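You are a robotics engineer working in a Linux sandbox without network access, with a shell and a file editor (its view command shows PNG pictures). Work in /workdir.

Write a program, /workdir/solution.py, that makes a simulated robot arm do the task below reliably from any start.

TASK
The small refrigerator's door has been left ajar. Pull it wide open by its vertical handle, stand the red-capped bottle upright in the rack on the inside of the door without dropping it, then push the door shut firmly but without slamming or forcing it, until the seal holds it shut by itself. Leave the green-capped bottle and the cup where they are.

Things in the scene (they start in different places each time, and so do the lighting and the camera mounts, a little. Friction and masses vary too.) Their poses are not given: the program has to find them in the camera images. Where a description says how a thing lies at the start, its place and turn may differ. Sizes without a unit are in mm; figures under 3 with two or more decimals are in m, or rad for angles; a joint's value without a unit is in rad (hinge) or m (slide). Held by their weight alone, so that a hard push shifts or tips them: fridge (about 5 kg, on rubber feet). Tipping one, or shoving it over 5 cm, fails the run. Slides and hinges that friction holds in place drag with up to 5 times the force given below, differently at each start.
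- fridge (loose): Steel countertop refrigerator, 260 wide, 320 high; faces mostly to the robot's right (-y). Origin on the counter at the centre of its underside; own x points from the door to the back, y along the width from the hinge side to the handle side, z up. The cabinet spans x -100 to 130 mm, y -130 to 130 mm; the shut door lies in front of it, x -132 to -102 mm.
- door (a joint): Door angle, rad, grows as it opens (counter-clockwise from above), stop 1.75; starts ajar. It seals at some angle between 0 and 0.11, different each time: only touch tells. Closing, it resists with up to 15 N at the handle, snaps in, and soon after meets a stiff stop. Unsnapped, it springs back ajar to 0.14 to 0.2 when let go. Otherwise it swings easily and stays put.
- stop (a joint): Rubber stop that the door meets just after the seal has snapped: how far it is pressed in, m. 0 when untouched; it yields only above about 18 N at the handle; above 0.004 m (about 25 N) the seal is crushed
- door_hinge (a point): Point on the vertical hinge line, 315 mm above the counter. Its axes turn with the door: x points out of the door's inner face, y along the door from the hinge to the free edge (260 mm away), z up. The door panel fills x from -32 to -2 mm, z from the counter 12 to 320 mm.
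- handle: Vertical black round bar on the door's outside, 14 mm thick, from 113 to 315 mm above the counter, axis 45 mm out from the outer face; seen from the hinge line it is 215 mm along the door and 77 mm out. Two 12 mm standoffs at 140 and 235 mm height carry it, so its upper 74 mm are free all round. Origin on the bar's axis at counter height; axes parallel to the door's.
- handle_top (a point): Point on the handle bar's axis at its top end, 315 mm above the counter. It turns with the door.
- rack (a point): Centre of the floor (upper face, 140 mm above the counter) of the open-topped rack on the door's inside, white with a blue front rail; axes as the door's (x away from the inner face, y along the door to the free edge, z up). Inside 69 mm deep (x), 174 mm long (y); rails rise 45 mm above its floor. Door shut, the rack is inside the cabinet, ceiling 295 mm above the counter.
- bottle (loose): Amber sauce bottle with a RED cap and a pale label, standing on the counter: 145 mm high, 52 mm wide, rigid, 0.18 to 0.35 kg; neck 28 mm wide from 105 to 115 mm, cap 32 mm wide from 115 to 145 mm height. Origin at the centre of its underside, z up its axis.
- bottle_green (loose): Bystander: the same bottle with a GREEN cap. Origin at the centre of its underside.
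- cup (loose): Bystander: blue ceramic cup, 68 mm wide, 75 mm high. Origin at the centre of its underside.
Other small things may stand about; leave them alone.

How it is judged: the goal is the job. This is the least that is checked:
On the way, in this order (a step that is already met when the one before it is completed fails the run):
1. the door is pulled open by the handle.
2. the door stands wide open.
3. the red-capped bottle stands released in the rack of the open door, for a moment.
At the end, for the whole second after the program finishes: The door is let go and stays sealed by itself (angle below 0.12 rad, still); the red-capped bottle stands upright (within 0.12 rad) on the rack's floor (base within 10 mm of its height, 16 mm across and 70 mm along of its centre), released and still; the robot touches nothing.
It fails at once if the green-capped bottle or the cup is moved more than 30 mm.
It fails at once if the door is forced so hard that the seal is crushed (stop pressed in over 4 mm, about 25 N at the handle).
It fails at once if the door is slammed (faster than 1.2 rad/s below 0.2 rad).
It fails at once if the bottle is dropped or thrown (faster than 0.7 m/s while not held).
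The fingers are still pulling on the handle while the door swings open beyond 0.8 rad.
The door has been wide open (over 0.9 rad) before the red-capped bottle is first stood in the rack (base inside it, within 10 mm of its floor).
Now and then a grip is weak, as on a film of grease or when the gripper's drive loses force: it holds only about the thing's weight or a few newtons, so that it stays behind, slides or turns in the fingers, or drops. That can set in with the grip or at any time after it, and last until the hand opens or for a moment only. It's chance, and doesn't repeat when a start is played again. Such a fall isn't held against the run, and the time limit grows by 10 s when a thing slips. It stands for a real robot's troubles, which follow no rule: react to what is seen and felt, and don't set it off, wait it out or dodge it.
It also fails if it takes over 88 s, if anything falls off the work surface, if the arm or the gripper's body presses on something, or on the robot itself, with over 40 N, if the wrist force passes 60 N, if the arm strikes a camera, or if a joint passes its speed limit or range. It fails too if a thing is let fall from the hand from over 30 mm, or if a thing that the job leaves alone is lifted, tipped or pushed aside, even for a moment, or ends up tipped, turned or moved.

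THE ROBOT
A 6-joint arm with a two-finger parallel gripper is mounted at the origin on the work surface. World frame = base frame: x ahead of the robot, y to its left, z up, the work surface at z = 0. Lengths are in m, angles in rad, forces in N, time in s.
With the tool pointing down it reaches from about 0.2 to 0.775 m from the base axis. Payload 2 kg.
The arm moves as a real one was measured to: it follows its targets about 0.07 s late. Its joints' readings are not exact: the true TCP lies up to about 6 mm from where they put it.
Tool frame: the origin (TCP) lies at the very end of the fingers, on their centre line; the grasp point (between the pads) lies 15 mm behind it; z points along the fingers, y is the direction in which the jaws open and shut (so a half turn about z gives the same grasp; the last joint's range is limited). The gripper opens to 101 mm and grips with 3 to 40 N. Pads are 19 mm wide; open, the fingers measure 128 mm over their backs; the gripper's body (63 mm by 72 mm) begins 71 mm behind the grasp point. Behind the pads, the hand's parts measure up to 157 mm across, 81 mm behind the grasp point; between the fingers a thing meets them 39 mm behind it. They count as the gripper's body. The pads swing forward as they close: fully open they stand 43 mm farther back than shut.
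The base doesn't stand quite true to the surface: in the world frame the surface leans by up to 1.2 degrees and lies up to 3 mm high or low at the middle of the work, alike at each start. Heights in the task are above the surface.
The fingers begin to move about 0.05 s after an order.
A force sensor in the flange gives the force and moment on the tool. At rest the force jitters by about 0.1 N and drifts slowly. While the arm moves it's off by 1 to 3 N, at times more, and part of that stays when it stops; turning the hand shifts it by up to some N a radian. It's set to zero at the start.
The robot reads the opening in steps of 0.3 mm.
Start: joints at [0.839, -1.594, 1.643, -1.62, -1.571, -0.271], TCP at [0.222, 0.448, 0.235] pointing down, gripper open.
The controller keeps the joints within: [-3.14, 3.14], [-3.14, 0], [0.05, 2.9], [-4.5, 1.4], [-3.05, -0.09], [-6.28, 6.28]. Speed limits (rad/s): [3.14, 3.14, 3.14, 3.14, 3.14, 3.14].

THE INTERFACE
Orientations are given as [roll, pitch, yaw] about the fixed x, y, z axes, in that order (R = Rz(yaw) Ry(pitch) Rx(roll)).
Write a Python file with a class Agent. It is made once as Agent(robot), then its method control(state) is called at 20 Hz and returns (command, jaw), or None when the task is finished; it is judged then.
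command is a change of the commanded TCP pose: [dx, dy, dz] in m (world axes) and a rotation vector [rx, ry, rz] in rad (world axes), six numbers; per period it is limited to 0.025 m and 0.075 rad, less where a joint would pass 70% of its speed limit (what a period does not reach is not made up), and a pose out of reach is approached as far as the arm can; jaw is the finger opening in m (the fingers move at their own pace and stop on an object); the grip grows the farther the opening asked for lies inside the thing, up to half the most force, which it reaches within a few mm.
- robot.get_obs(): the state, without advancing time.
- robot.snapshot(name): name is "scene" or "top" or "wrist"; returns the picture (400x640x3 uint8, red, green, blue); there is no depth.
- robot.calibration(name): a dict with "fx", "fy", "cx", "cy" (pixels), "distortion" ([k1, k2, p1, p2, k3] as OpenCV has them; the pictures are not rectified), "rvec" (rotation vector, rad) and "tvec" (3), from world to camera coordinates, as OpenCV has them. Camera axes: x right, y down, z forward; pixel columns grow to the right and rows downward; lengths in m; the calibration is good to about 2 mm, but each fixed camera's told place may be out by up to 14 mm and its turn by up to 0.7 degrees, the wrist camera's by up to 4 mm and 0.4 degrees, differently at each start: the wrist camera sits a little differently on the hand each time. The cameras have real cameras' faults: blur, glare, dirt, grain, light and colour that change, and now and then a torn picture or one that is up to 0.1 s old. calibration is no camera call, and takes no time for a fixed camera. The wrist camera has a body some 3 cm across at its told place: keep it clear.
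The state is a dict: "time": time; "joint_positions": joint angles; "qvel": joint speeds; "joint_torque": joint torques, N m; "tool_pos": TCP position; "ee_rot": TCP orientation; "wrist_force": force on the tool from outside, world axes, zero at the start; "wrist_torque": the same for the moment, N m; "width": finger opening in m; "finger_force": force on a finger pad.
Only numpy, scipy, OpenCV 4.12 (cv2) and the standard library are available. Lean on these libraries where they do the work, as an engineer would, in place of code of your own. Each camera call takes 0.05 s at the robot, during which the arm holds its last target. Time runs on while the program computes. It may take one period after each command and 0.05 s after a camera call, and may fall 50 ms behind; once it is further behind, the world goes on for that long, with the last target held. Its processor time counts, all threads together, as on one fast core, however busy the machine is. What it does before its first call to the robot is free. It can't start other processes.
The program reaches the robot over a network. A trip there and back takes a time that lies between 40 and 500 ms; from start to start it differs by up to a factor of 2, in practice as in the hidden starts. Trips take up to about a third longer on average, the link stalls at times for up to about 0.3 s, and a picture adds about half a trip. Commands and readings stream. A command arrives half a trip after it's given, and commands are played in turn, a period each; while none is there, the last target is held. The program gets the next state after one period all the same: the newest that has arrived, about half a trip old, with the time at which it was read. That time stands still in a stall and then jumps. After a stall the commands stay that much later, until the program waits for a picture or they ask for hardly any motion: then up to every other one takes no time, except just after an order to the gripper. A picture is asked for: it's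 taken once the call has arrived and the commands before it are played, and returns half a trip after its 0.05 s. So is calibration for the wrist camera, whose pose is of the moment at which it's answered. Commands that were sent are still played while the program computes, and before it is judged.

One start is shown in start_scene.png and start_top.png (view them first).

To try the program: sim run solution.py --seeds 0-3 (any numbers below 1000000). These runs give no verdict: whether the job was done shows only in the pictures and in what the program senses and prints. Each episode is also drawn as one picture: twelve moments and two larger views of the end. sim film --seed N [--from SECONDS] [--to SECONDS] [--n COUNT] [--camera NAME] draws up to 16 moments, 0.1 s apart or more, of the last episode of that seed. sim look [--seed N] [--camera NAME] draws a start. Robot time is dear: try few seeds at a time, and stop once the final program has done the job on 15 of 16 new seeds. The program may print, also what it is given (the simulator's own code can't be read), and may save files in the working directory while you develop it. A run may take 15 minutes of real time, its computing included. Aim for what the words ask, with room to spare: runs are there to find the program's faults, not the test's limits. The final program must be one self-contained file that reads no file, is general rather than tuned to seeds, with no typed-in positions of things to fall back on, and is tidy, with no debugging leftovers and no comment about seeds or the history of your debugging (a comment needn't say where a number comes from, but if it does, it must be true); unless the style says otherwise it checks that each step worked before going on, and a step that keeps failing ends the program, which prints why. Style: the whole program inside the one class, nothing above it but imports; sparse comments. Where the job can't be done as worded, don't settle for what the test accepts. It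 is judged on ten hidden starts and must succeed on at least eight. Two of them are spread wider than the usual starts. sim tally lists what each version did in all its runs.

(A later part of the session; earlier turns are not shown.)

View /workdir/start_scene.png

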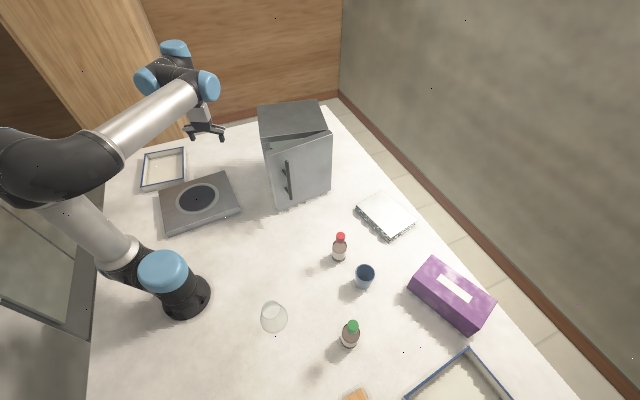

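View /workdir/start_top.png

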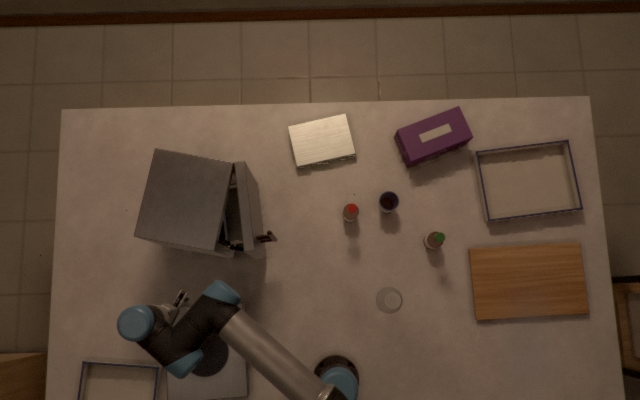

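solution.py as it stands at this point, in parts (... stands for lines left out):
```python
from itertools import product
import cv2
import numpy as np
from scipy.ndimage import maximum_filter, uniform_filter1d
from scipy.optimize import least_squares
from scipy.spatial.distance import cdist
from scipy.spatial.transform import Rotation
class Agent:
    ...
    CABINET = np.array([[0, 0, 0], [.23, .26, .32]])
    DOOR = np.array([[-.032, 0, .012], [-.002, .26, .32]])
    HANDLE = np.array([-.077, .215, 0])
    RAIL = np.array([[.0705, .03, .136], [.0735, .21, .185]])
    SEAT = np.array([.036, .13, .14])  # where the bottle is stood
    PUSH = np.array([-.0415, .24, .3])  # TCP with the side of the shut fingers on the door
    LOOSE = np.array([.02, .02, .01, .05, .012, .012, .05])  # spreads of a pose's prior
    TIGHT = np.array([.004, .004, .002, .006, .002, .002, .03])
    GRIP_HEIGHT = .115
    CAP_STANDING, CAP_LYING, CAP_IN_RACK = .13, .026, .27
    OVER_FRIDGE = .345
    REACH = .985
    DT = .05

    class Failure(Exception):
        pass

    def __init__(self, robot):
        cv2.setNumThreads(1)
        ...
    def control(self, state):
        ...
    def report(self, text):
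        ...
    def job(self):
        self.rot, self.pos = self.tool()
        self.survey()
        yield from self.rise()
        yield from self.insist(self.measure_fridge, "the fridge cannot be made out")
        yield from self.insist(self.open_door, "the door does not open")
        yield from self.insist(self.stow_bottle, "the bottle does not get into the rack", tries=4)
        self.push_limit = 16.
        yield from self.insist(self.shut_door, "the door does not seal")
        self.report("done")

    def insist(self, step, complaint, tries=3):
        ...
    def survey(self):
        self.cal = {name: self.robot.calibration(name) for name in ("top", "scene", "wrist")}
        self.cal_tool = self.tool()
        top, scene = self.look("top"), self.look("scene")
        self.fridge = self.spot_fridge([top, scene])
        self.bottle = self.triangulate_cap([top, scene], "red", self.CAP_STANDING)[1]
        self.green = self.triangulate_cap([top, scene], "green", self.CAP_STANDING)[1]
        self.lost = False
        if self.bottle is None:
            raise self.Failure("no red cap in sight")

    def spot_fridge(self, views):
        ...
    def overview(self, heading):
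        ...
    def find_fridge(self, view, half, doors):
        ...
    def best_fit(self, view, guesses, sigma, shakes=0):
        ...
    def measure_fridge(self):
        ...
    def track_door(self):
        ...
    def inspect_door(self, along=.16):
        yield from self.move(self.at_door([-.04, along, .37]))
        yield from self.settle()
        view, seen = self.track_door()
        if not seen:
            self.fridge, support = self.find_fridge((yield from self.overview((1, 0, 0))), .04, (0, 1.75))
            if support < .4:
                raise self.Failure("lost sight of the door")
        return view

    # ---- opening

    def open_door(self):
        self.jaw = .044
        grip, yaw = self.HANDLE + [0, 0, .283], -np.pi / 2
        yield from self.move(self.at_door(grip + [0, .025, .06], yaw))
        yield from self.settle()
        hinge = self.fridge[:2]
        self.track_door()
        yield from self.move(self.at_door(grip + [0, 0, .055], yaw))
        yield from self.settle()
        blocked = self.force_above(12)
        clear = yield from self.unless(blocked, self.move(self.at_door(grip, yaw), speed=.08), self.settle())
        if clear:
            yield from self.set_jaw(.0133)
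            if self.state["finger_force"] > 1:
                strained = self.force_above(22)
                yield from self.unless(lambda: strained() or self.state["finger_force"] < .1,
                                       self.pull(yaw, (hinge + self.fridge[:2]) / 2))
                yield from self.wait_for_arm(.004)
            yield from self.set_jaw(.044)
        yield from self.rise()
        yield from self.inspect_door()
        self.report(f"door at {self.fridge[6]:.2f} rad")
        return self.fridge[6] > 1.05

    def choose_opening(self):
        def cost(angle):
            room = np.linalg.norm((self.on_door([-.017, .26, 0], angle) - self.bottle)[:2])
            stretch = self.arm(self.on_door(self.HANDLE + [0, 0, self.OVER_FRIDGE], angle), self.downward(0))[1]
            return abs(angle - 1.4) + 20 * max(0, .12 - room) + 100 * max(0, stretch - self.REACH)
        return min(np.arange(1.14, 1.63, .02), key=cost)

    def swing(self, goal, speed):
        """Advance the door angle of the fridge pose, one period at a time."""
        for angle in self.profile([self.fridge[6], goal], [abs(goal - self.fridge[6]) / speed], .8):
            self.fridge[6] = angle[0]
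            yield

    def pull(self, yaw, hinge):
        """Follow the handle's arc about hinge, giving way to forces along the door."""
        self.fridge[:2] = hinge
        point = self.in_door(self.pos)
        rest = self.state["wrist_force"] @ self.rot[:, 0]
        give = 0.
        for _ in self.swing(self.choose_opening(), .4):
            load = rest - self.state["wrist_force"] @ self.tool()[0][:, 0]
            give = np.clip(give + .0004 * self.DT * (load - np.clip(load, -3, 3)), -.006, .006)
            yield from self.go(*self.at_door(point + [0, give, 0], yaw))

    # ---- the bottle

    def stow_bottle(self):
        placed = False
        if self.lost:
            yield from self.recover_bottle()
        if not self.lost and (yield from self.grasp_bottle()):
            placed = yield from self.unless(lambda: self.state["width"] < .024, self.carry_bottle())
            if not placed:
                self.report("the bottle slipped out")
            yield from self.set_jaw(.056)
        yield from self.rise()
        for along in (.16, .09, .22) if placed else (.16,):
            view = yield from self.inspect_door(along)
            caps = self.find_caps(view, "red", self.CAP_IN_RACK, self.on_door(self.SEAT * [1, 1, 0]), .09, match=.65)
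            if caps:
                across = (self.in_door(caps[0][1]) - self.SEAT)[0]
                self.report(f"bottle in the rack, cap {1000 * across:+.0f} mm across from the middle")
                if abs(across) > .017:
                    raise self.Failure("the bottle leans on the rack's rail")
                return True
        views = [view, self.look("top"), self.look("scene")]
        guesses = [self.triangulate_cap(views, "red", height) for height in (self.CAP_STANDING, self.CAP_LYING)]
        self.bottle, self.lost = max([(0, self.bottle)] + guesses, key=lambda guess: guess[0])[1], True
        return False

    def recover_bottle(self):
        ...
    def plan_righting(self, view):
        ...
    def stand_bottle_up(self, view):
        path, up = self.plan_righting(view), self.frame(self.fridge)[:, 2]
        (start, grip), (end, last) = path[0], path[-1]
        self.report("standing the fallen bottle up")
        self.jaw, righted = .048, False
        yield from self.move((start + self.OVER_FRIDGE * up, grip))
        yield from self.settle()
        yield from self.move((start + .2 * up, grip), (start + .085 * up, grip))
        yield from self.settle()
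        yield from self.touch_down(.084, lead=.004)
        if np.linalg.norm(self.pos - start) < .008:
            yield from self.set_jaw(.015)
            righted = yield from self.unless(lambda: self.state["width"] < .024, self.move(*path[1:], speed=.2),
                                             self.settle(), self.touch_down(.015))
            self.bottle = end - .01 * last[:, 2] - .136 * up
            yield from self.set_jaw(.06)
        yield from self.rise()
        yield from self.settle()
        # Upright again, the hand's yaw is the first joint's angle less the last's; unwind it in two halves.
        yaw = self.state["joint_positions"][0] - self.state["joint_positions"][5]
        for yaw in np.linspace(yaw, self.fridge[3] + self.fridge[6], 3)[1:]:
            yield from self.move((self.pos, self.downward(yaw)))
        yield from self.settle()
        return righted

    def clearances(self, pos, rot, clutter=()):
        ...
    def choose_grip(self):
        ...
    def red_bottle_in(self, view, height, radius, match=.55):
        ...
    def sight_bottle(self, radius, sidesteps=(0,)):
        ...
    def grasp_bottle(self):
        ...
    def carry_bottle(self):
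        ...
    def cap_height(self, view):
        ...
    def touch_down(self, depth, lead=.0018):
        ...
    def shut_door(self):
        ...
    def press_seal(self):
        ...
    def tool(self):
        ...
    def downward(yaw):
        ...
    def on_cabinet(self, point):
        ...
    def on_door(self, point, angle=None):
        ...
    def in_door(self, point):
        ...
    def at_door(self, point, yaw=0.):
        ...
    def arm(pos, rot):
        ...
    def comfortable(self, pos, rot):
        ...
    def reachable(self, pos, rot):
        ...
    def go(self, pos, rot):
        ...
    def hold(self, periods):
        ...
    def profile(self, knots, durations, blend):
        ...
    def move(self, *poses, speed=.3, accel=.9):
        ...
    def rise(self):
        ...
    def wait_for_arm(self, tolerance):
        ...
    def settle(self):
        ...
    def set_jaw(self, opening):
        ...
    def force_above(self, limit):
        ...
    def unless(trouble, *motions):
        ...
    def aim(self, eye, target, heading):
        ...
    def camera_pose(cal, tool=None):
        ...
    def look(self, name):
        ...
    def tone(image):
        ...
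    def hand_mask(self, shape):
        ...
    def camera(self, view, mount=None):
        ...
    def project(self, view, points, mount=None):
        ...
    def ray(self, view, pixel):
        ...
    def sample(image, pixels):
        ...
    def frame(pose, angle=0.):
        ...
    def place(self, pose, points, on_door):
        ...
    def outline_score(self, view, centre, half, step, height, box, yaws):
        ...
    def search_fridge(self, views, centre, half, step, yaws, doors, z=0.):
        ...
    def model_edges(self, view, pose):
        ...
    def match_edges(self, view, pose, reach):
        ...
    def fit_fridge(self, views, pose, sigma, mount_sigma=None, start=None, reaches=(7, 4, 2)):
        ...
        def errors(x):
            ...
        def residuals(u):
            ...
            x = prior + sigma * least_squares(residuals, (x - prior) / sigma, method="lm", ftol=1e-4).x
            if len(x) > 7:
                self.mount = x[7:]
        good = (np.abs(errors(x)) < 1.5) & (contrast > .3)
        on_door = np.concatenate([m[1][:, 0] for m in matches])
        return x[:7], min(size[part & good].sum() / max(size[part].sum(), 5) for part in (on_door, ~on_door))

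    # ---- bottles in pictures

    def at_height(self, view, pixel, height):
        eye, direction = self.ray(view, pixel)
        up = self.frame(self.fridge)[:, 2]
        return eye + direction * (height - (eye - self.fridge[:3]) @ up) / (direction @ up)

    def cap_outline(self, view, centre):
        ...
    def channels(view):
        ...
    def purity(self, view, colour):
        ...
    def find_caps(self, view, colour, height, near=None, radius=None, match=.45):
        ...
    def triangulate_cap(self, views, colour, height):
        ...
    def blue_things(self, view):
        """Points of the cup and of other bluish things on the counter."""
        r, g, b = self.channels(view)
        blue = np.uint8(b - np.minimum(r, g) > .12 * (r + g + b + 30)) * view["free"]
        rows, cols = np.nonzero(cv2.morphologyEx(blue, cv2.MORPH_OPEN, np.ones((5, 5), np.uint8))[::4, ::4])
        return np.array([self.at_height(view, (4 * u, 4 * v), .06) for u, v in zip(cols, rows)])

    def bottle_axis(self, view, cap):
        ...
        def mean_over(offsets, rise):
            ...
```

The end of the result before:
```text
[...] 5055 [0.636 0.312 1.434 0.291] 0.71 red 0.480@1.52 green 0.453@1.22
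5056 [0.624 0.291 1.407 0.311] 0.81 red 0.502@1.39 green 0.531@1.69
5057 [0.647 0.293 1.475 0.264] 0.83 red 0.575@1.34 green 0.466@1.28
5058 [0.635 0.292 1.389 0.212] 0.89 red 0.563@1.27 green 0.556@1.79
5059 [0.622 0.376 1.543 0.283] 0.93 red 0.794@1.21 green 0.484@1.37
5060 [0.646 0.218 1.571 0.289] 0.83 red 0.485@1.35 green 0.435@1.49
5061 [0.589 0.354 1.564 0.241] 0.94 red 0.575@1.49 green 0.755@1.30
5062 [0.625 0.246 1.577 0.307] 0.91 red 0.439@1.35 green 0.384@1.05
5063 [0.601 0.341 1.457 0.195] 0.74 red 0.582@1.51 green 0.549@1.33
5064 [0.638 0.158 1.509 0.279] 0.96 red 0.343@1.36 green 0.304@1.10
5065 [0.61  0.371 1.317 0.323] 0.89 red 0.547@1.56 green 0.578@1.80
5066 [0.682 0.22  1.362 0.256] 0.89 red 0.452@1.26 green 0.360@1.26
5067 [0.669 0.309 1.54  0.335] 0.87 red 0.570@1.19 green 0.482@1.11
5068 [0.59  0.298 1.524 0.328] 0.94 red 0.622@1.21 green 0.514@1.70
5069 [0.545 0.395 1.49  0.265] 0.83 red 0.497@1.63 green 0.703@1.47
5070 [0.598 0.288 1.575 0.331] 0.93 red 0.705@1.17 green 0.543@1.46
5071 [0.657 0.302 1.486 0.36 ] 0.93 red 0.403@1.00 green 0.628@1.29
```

```bash
cd /workdir && cp solution.py v62.py && cat > t4.py <<'E'
import pickle,numpy as np,cv2,glob
from solution import *
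np.set_printoptions(precision=3,suppress=True,linewidth=200)
v0,out=pickle.load(open('d/looks.pkl','rb'))
o=[]
for s in [4005,5020,5041,5064,5018,5021,5032,5002,5022,5035,5031,5029]:
    im=cv2.imread(f'looks/{s}.png')[:,:,::-1].copy();A=Agent(None)
    t=A.tone(im)
    d=np.linalg.norm(cv2.GaussianBlur(t,(0,0),1.)-cv2.GaussianBlur(t,(0,0),2.5),axis=2)
    med=np.median(d[120:330,250:480])
    m=d>.008+2.5*med
    n,l,st,_=cv2.connectedComponentsWithStats(np.uint8(m))
    m=(st[:,4]>6)[l]&m
    print(s,med,np.median(d))
    v=im[:,:,::-1].copy();v[m]=(0,255,255)
    o.append(cv2.resize(v[90:390,200:520],None,fx=1.4,fy=1.4))
cv2.imwrite('m.png',np.vstack([np.hstack(o[k:k+4]) for k in range(0,12,4)]))
# wrist estimates
o=[]
for f in sorted(glob.glob('d/r*.pkl')):
    log,sh=pickle.load(open(f,'rb'));w=[s for s in sh if s[0]=='wrist']
    if len(w)<7: continue
    A=Agent(None);A.fridge=w[2][3];A.mount=w[2][4]
    for s in sh: s[2]['tone']=A.tone(s[2]['image'])
    fixed=[s[2] for s in sh[:2]]
    gr=[l for l in log if 'grasp_bottle/set_jaw' in l[5]]
    if not gr: continue
    true=gr[0][1][:2]
    r=A.triangulate_cap(fixed,'red',.13)[1];g=A.triangulate_cap(fixed,'green',.13)[1]
    if r is None: continue
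    txt=f'{f} fixed {1000*(r[:2]-true).round(3)}'
    for k in range(3):
        c=A.find_caps(w[k][2],'red',.13,r,.06,.5);txt+=' r%d %s'%(k,1000*(c[0][1][:2]-true).round(3) if c else None)
    for k in range(3):
        c=A.find_caps(w[k][2],'green',.13,g,.06,.5);txt+=' g%d %s'%(k,1000*(c[0][1][:2]-g[:2]).round(3) if c else None)
    print(txt)
    for k in (1,2):
        v=w[k][2];im=v['image'][:,:,::-1].copy();b=A.blue_things(v)
        if len(b):
            for p in A.project(v,b): cv2.circle(im,tuple(int(x) for x in p),1,(0,255,255),-1)
        o.append(cv2.resize(im,None,fx=.5,fy=.5,interpolation=cv2.INTER_AREA))
while len(o)%6:o.append(o[0]*0)
cv2.imwrite('m1.png',np.vstack([np.hstack(o[k:k+6]) for k in range(0,len(o),6)]))
E
python3 t4.py
```

```text
4005 0.004342131 0.004797923
5020 0.0051693097 0.004778482
5041 0.0047189877 0.004953315
5064 0.004974195 0.0055144015
5018 0.010412774 0.01290833
5021 0.010226442 0.011983998
5032 0.008382032 0.01170681
5002 0.0041982755 0.0036803938
5022 0.0037097114 0.004261542
5035 0.0043074633 0.0036827659
5031 0.0046055233 0.0053640804
5029 0.0034995342 0.005142981
d/r1.pkl fixed [-6. 11.] r0 [ 7. -4.] r1 [ 8. -5.] r2 [ 3. -3.] g0 None g1 [ 16. -24.] g2 [ 12. -19.]
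d/r10.pkl fixed [ 3. 11.] r0 None r1 [ 14. -14.] r2 [ 8. -5.] g0 None g1 None g2 [  4. -23.]
d/r11.pkl fixed [-10.  -6.] r0 None r1 None r2 None g0 None g1 [23. -3.] g2 [17.  7.]
d/r117.pkl fixed [-11.   3.] r0 None r1 [10. -4.] r2 [3. 2.] g0 None g1 [21. -8.] g2 [14. -0.]
d/r119.pkl fixed [-5.  4.] r0 None r1 [ 5. -1.] r2 [2. 2.] g0 None g1 [ 9. -6.] g2 [ 5. -1.]
d/r123.pkl fixed [9. 9.] r0 None r1 [ 9. -9.] r2 [ 5. -1.] g0 None g1 [ -0. -18.] g2 [ -5. -10.]
d/r15.pkl fixed [1. 1.] r0 None r1 [ 9. -5.] r2 [5. 0.] g0 None g1 [  6. -13.] g2 [ 2. -6.]
d/r2.pkl fixed [9. 1.] r0 None r1 [ 9. -1.] r2 [5. 3.] g0 None g1 [ 1. -3.] g2 [-1.  3.]
d/r3.pkl fixed [  7. -10.] r0 None r1 [16.  9.] r2 [13.  2.] g0 None g1 [ 8. 12.] g2 [ 1. 19.]
d/r3006.pkl fixed [-1.  1.] r0 None r1 [ 9. -4.] r2 None g0 None g1 [  7. -13.] g2 None
d/r4.pkl fixed [-8.  2.] r0 None r1 [11. -5.] r2 [ 6. -1.] g0 None g1 [22. -7.] g2 [17. -1.]
d/r5.pkl fixed [-1. -5.] r0 None r1 [ 7. -3.] r2 [3. 2.] g0 None g1 [ 6. -2.] g2 [2. 1.]
d/r6.pkl fixed [5. 2.] r0 None r1 [10.  1.] r2 [4. 9.] g0 None g1 [ 7. -6.] g2 [4. 1.]
d/r7.pkl fixed [ 4. -4.] r0 None r1 [15. -6.] r2 [11.  3.] g0 None g1 [7. 2.] g2 [-0. 11.]
d/r8.pkl fixed [  9. -12.] r0 None r1 [10. 35.] r2 [11. -2.] g0 None g1 None g2 [0. 6.]
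d/r9.pkl fixed [10.  7.] r0 None r1 [11. -6.] r2 [ 5. -1.] g0 None g1 [  6. -18.] g2 [ -0. -12.]
```

View /workdir/m.png

View /workdir/m1.png

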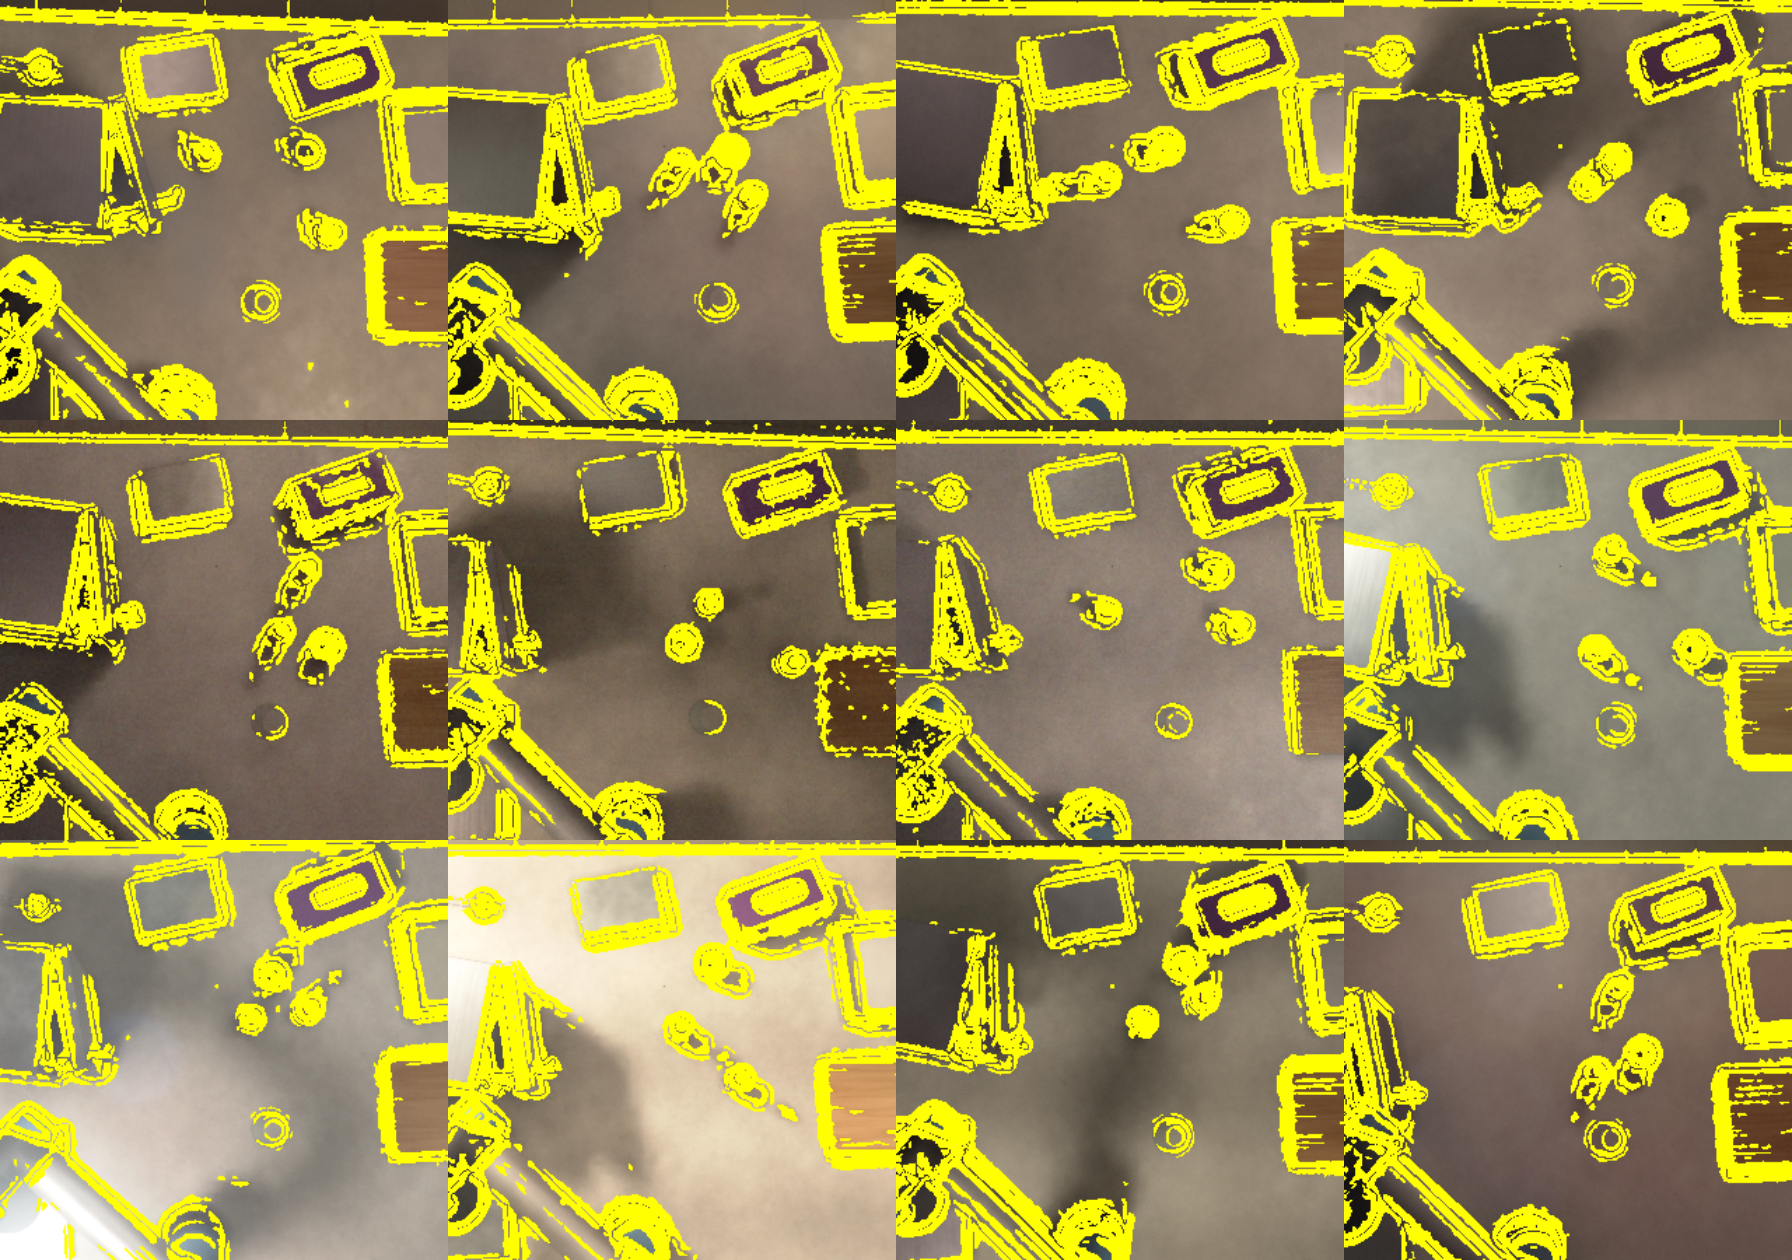

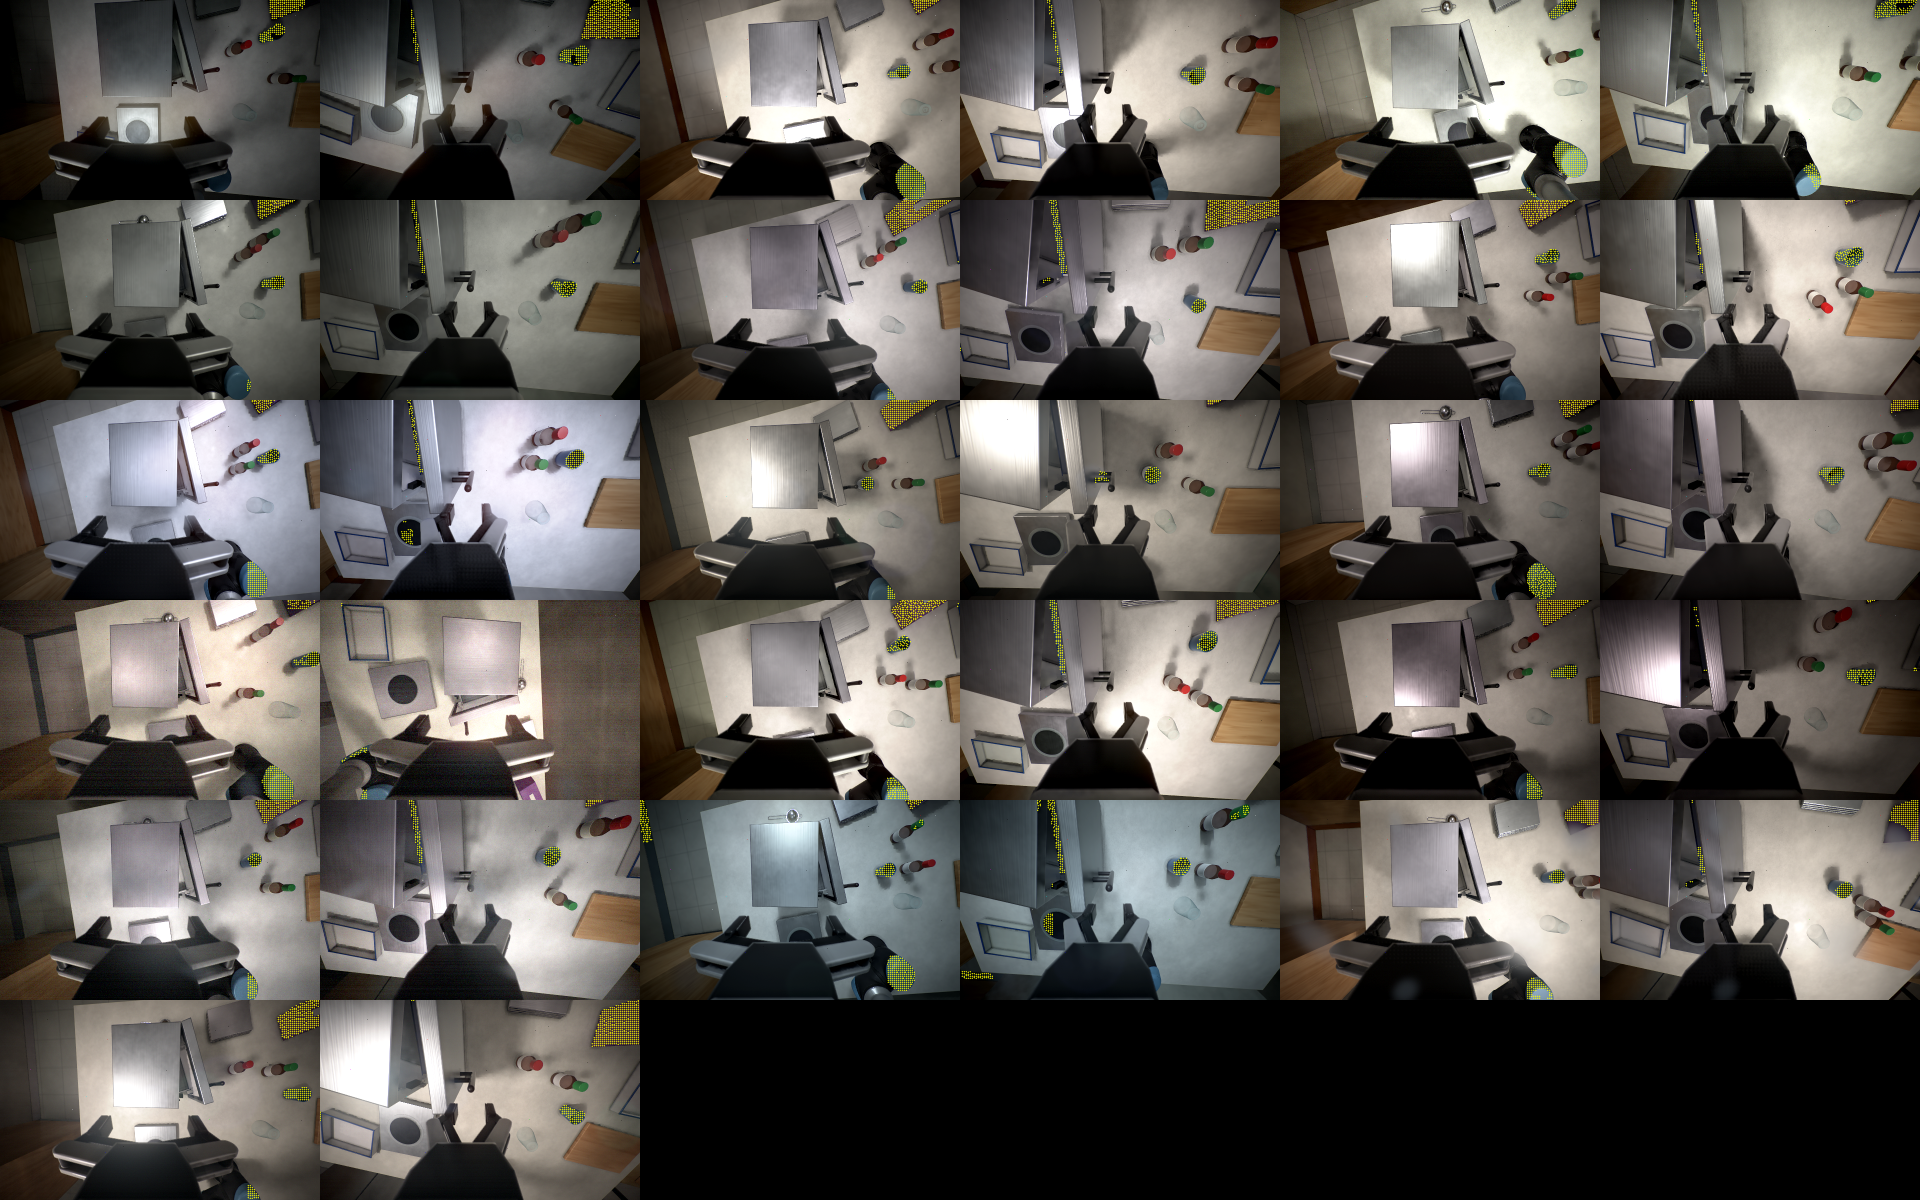

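```bash
cd /workdir && python3 - <<'E'
s=open('solution.py').read()
def rep(a,b):
    global s
    assert s.count(a)==1,(a,s.count(a))
    s=s.replace(a,b)
rep('''        yield from self.insist(self.open_door,''','''        yield from self.insist(self.clear_swing, "the bottle cannot be moved out of the door's way")
        yield from self.insist(self.open_door,''')
rep('''        self.lost = False
        if self.bottle is None:''','''        self.top, self.lost = top, False
        if self.bottle is None:''')
rep('''    OVER_FRIDGE = .345
''','''    OVER_FRIDGE = .345
    WIDE = 1.4
''')
rep('''    # ---- opening

''','''    # ---- opening

    def swing_gaps(self, points, angle):
        """Each point's least distance, seen from above, from the door and its handle as they swing to angle."""
        angles = np.linspace(self.fridge[6], angle, 30)
        local = np.array([(points - self.fridge[:3]) @ self.frame(self.fridge, a)[:, :2] for a in angles])
        panel = np.linalg.norm(local - np.clip(local, *self.DOOR[:, :2]), axis=-1)
        return np.minimum(panel, np.linalg.norm(local - self.HANDLE[:2], axis=-1) - .007).min(0)

    def in_the_way(self):
        return self.swing_gaps(self.bottle, self.WIDE) < .07

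    def clear_swing(self):
        if not self.lost and self.in_the_way():
            self.report("moving the bottle out of the door's way")
            if (yield from self.grasp_bottle()):
                if not (yield from self.unless(self.hand_empty, self.shift_bottle(self.choose_spot()))):
                    self.report("the bottle slipped out")
                self.bottle = self.on_cabinet((self.pos - self.fridge[:3]) @ self.frame(self.fridge) * [1, 1, 0])
                yield from self.set_jaw(.06)
            yield from self.rise()
            if not (yield from self.sight_bottle(.025, (0, .07))):
                self.lose_bottle()
        if self.lost:
            yield from self.recover_bottle()
        return not (self.lost or self.in_the_way())

    def choose_spot(self):
        """A bare patch of counter beyond the door's swing, with a bare straight way to it."""
        level, things = self.frame(self.fridge), self.things_on_counter(self.top)
        things = things[np.linalg.norm((things - self.bottle)[:, :2], axis=1) > .06]
        options = []
        for distance, heading in product(np.arange(.05, .31, .025), np.arange(0, 2 * np.pi, .2)):
            spot = self.bottle + distance * level @ [np.cos(heading), np.sin(heading), 0]
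            way, hand = np.linspace(self.bottle, spot, 11)[1:], spot + self.GRIP_HEIGHT * level[:, 2]
            if self.swing_gaps(spot, self.WIDE) > .1 and self.comfortable(hand, self.rot):
                rooms = cdist(way[:, :2], things[:, :2]).min(1)
                cost = distance + 3 * np.maximum(.08 - rooms, 0).sum() + 10 * max(.09 - rooms[-1], 0)
                options += [(cost, spot, way)] * bool(rooms[-1] > .055)
        for _, spot, way in sorted(options, key=lambda option: option[0]):
            gaps = [self.clearances(point + self.GRIP_HEIGHT * level[:, 2], self.rot).min() for point in way]
            if min(gaps) >= min(gaps[0], .02) and gaps[-1] > .02:
                return spot
        raise self.Failure("no free place to stand the bottle aside")

    def shift_bottle(self, spot):
        lift = .045 * self.frame(self.fridge)[:, 2]
        end = self.pos + spot - self.bottle + lift
        yield from self.move((self.pos + lift, self.rot), speed=.12)
        yield from self.settle()
        yield from self.move((end, self.rot), speed=.12)
        yield from self.settle()
        yield from self.touch_down(.036, lead=.005)
        yield from self.touch_down(.02)

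''')
rep('''        self.track_door()
        yield from self.move(self.at_door(grip + [0, 0, .055], yaw))''','''        goal = self.choose_opening(self.track_door()[0])
        yield from self.move(self.at_door(grip + [0, 0, .055], yaw))''')
rep("self.pull(yaw, (hinge + self.fridge[:2]) / 2))","self.pull(goal, yaw, (hinge + self.fridge[:2]) / 2))")
rep("return self.fridge[6] > 1.05","return self.fridge[6] > min(goal - .06, 1.05)")
rep("def pull(self, yaw, hinge):","def pull(self, goal, yaw, hinge):")
rep("self.swing(self.choose_opening(), .4)","self.swing(goal, .4)")
a=s.index("    def choose_opening(self):");b=s.index("    def swing(self, goal")
s=s[:a]+'''    def choose_opening(self, view):
        """As wide as reach and the bystanders allow, with room for the hand at the bottle."""
        cup = self.blue_things(view)
        cup = cup[self.in_door(cup)[:, 0] < -.1]
        if self.green is not None:
            caps = self.find_caps(view, "green", self.CAP_STANDING, self.green, .05)
            self.green = caps[0][1] if caps else self.green

        def green_gap(angle):
            return 1 if self.green is None else self.swing_gaps(self.green, angle) - .026

        def cost(angle):
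            room = np.linalg.norm((self.on_door([-.017, .26, 0], angle) - self.bottle)[:2])
            gap = self.swing_gaps(cup, angle).min(initial=green_gap(angle))
            stretch = self.arm(self.on_door(self.HANDLE + [0, 0, self.OVER_FRIDGE], angle), self.downward(0))[1]
            return (abs(angle - self.WIDE) + 10 * max(0, 1.14 - angle) + 15 * max(0, .11 - room)
                    + 200 * max(0, .015 - gap) + 100 * max(0, stretch - self.REACH))

        goal = min(np.arange(1, 1.51, .02), key=cost)
        if green_gap(goal) < -.015:
            raise self.Failure("the green-capped bottle stands in the door's way")
        return goal

'''+s[b:]
rep('''self.unless(lambda: self.state["width"] < .024, self.carry_bottle())''','''self.unless(self.hand_empty, self.carry_bottle())''')
rep('''self.unless(lambda: self.state["width"] < .024, self.move(*path[1:], speed=.2),
                                             self.settle(), self.touch_down(.015))''','''self.unless(self.hand_empty, self.move(*path[1:], speed=.2), self.settle(),
                                             self.touch_down(.015))''')
rep('''        views = [view, self.look("top"), self.look("scene")]
        guesses''','''        self.lose_bottle()
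        return False

    def hand_empty(self):
        return self.state["width"] < .024

    def lose_bottle(self):
        views = [self.look(name) for name in ("wrist", "top", "scene")]
        guesses''')
rep('''key=lambda guess: guess[0])[1], True
        return False
''','''key=lambda guess: guess[0])[1], True
''')
rep('''        return np.array([self.at_height(view, (4 * u, 4 * v), .06) for u, v in zip(cols, rows)])
''','''        return np.reshape([self.at_height(view, (4 * u, 4 * v), .06) for u, v in zip(cols, rows)], (-1, 3))

    def things_on_counter(self, view):
        """Points around the bottle where the picture shows sharp detail; bare counter and soft shadows have none."""
        fine, coarse = (cv2.GaussianBlur(view["tone"], (0, 0), sigma) for sigma in (1, 2.5))
        detail = np.linalg.norm(fine - coarse, axis=2)
        _, labels, stats, _ = cv2.connectedComponentsWithStats(np.uint8(detail > .008 + 2.2 * np.median(detail)))
        marked = np.uint8((labels > 0) & (stats[labels, 4] > 20))
        steps = np.arange(-.4, .4, .006)
        grid = self.bottle + np.dstack(np.meshgrid(steps, steps, .04)) @ self.frame(self.fridge).T
        return grid[self.sample(marked, self.project(view, grid)) > 0]
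''')
rep("# ---- bottles in pictures","# ---- things in pictures")
open('solution.py','w').write(s)
E
cat > t5.py <<'E'
import pickle,numpy as np,cv2,time
from solution import *
v0,out=pickle.load(open('d/looks.pkl','rb'))
o=[];rng=np.random.default_rng(0)
for s in [4005,5020,5041,5064,5054,5032,5048,5011]:
    im=cv2.imread(f'looks/{s}.png')[:,:,::-1].copy();A=Agent(None)
    A.top=dict(v0,image=im,tone=A.tone(im));A.fridge,A.bottle,A.green=out[s]
    A.rot=A.choose_grip();t=time.process_time()
    spot=A.choose_spot();print(s,A.in_the_way(),A.swing_gaps(A.bottle,1.4),spot,time.process_time()-t,A.clearances(A.bottle+[0,0,.115],A.rot).min())
    v=im[:,:,::-1].copy()
    for p in A.project(A.top,A.things_on_counter(A.top)): v[int(p[1])%400,int(p[0])%640]=(0,255,255)
    a,b=A.project(A.top,np.array([A.bottle,spot])).astype(int)
    cv2.line(v,tuple(a),tuple(b),(0,0,255),1);cv2.circle(v,tuple(b),8,(0,0,255),1)
    cv2.polylines(v,[np.int32(A.project(A.top,np.array([A.on_door([-.032,.26,0],x) for x in np.linspace(.3,1.4,20)])))],False,(255,255,0))
    o.append(cv2.resize(v[90:390,200:520],None,fx=1.4,fy=1.4))
cv2.imwrite('m.png',np.vstack([np.hstack(o[k:k+4]) for k in range(0,8,4)]))
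for f in (1,2,3,4,5,6,7,8,9,10,11,15,117,119,123):
    log,sh=pickle.load(open(f'd/r{f}.pkl','rb'));w=[s for s in sh if s[0]=='wrist']
    A=Agent(None);A.fridge=w[2][3];A.mount=w[2][4];fixed=[s[2] for s in sh[:2]]
    A.bottle=A.triangulate_cap(fixed,'red',.13)[1];A.green=A.triangulate_cap(fixed,'green',.13)[1]
    t=time.process_time();print(f,A.in_the_way(),round(A.choose_opening(w[2][2]),2),round(time.process_time()-t,2))
E
python3 t5.py
```

View /workdir/m.png

```text
4005 True 0.0 [ 4.67815674e-01 -1.40433697e-01 -9.12718855e-05] 0.41219436600000003 0.03987264466054027
5020 True 0.029512652558887853 [ 3.12520226e-01 -6.31418511e-02 -2.56825000e-04] 0.36611497400000004 0.08802873634693334
5041 True 0.010646640170233201 [ 3.83271016e-01 -1.14784838e-01  2.78749758e-04] 0.27338149899999964 0.04396596134727165
5064 False 0.08117220882580199 [ 5.98426108e-01 -2.24465000e-01  1.01583594e-04] 0.29115346099999995 0.041775753366170176
5054 False 0.08793013065872224 [ 3.58562728e-01 -1.18152388e-01 -1.93705523e-04] 0.30529179399999995 0.08138282680263405
5032 False 0.09816795586427031 [ 4.22455316e-01 -1.48955425e-02 -1.57230767e-04] 0.29458911499999996 0.10981913443779817
5048 False 0.12123847883653024 [ 5.45086525e-01 -1.33555777e-01  2.00085059e-04] 0.3099171809999999 0.0421575969324233
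5011 False 0.11916227257159638 [ 5.88080026e-01 -1.68994646e-01 -5.73629083e-05] 0.31014896699999994 0.05235729791464041
1 True 1.5 0.14
2 True 1.5 0.08
3 False 1.4 0.08
4 False 1.4 0.15
5 False 1.3 0.08
6 False 1.4 0.08
7 False 1.4 0.09
8 False 1.4 0.22
9 False 1.48 0.14
10 False 1.4 0.13
11 False 1.4 0.13
15 False 1.3 0.12
117 False 1.48 0.13
119 True 1.46 0.19
123 False 1.4 0.13
```

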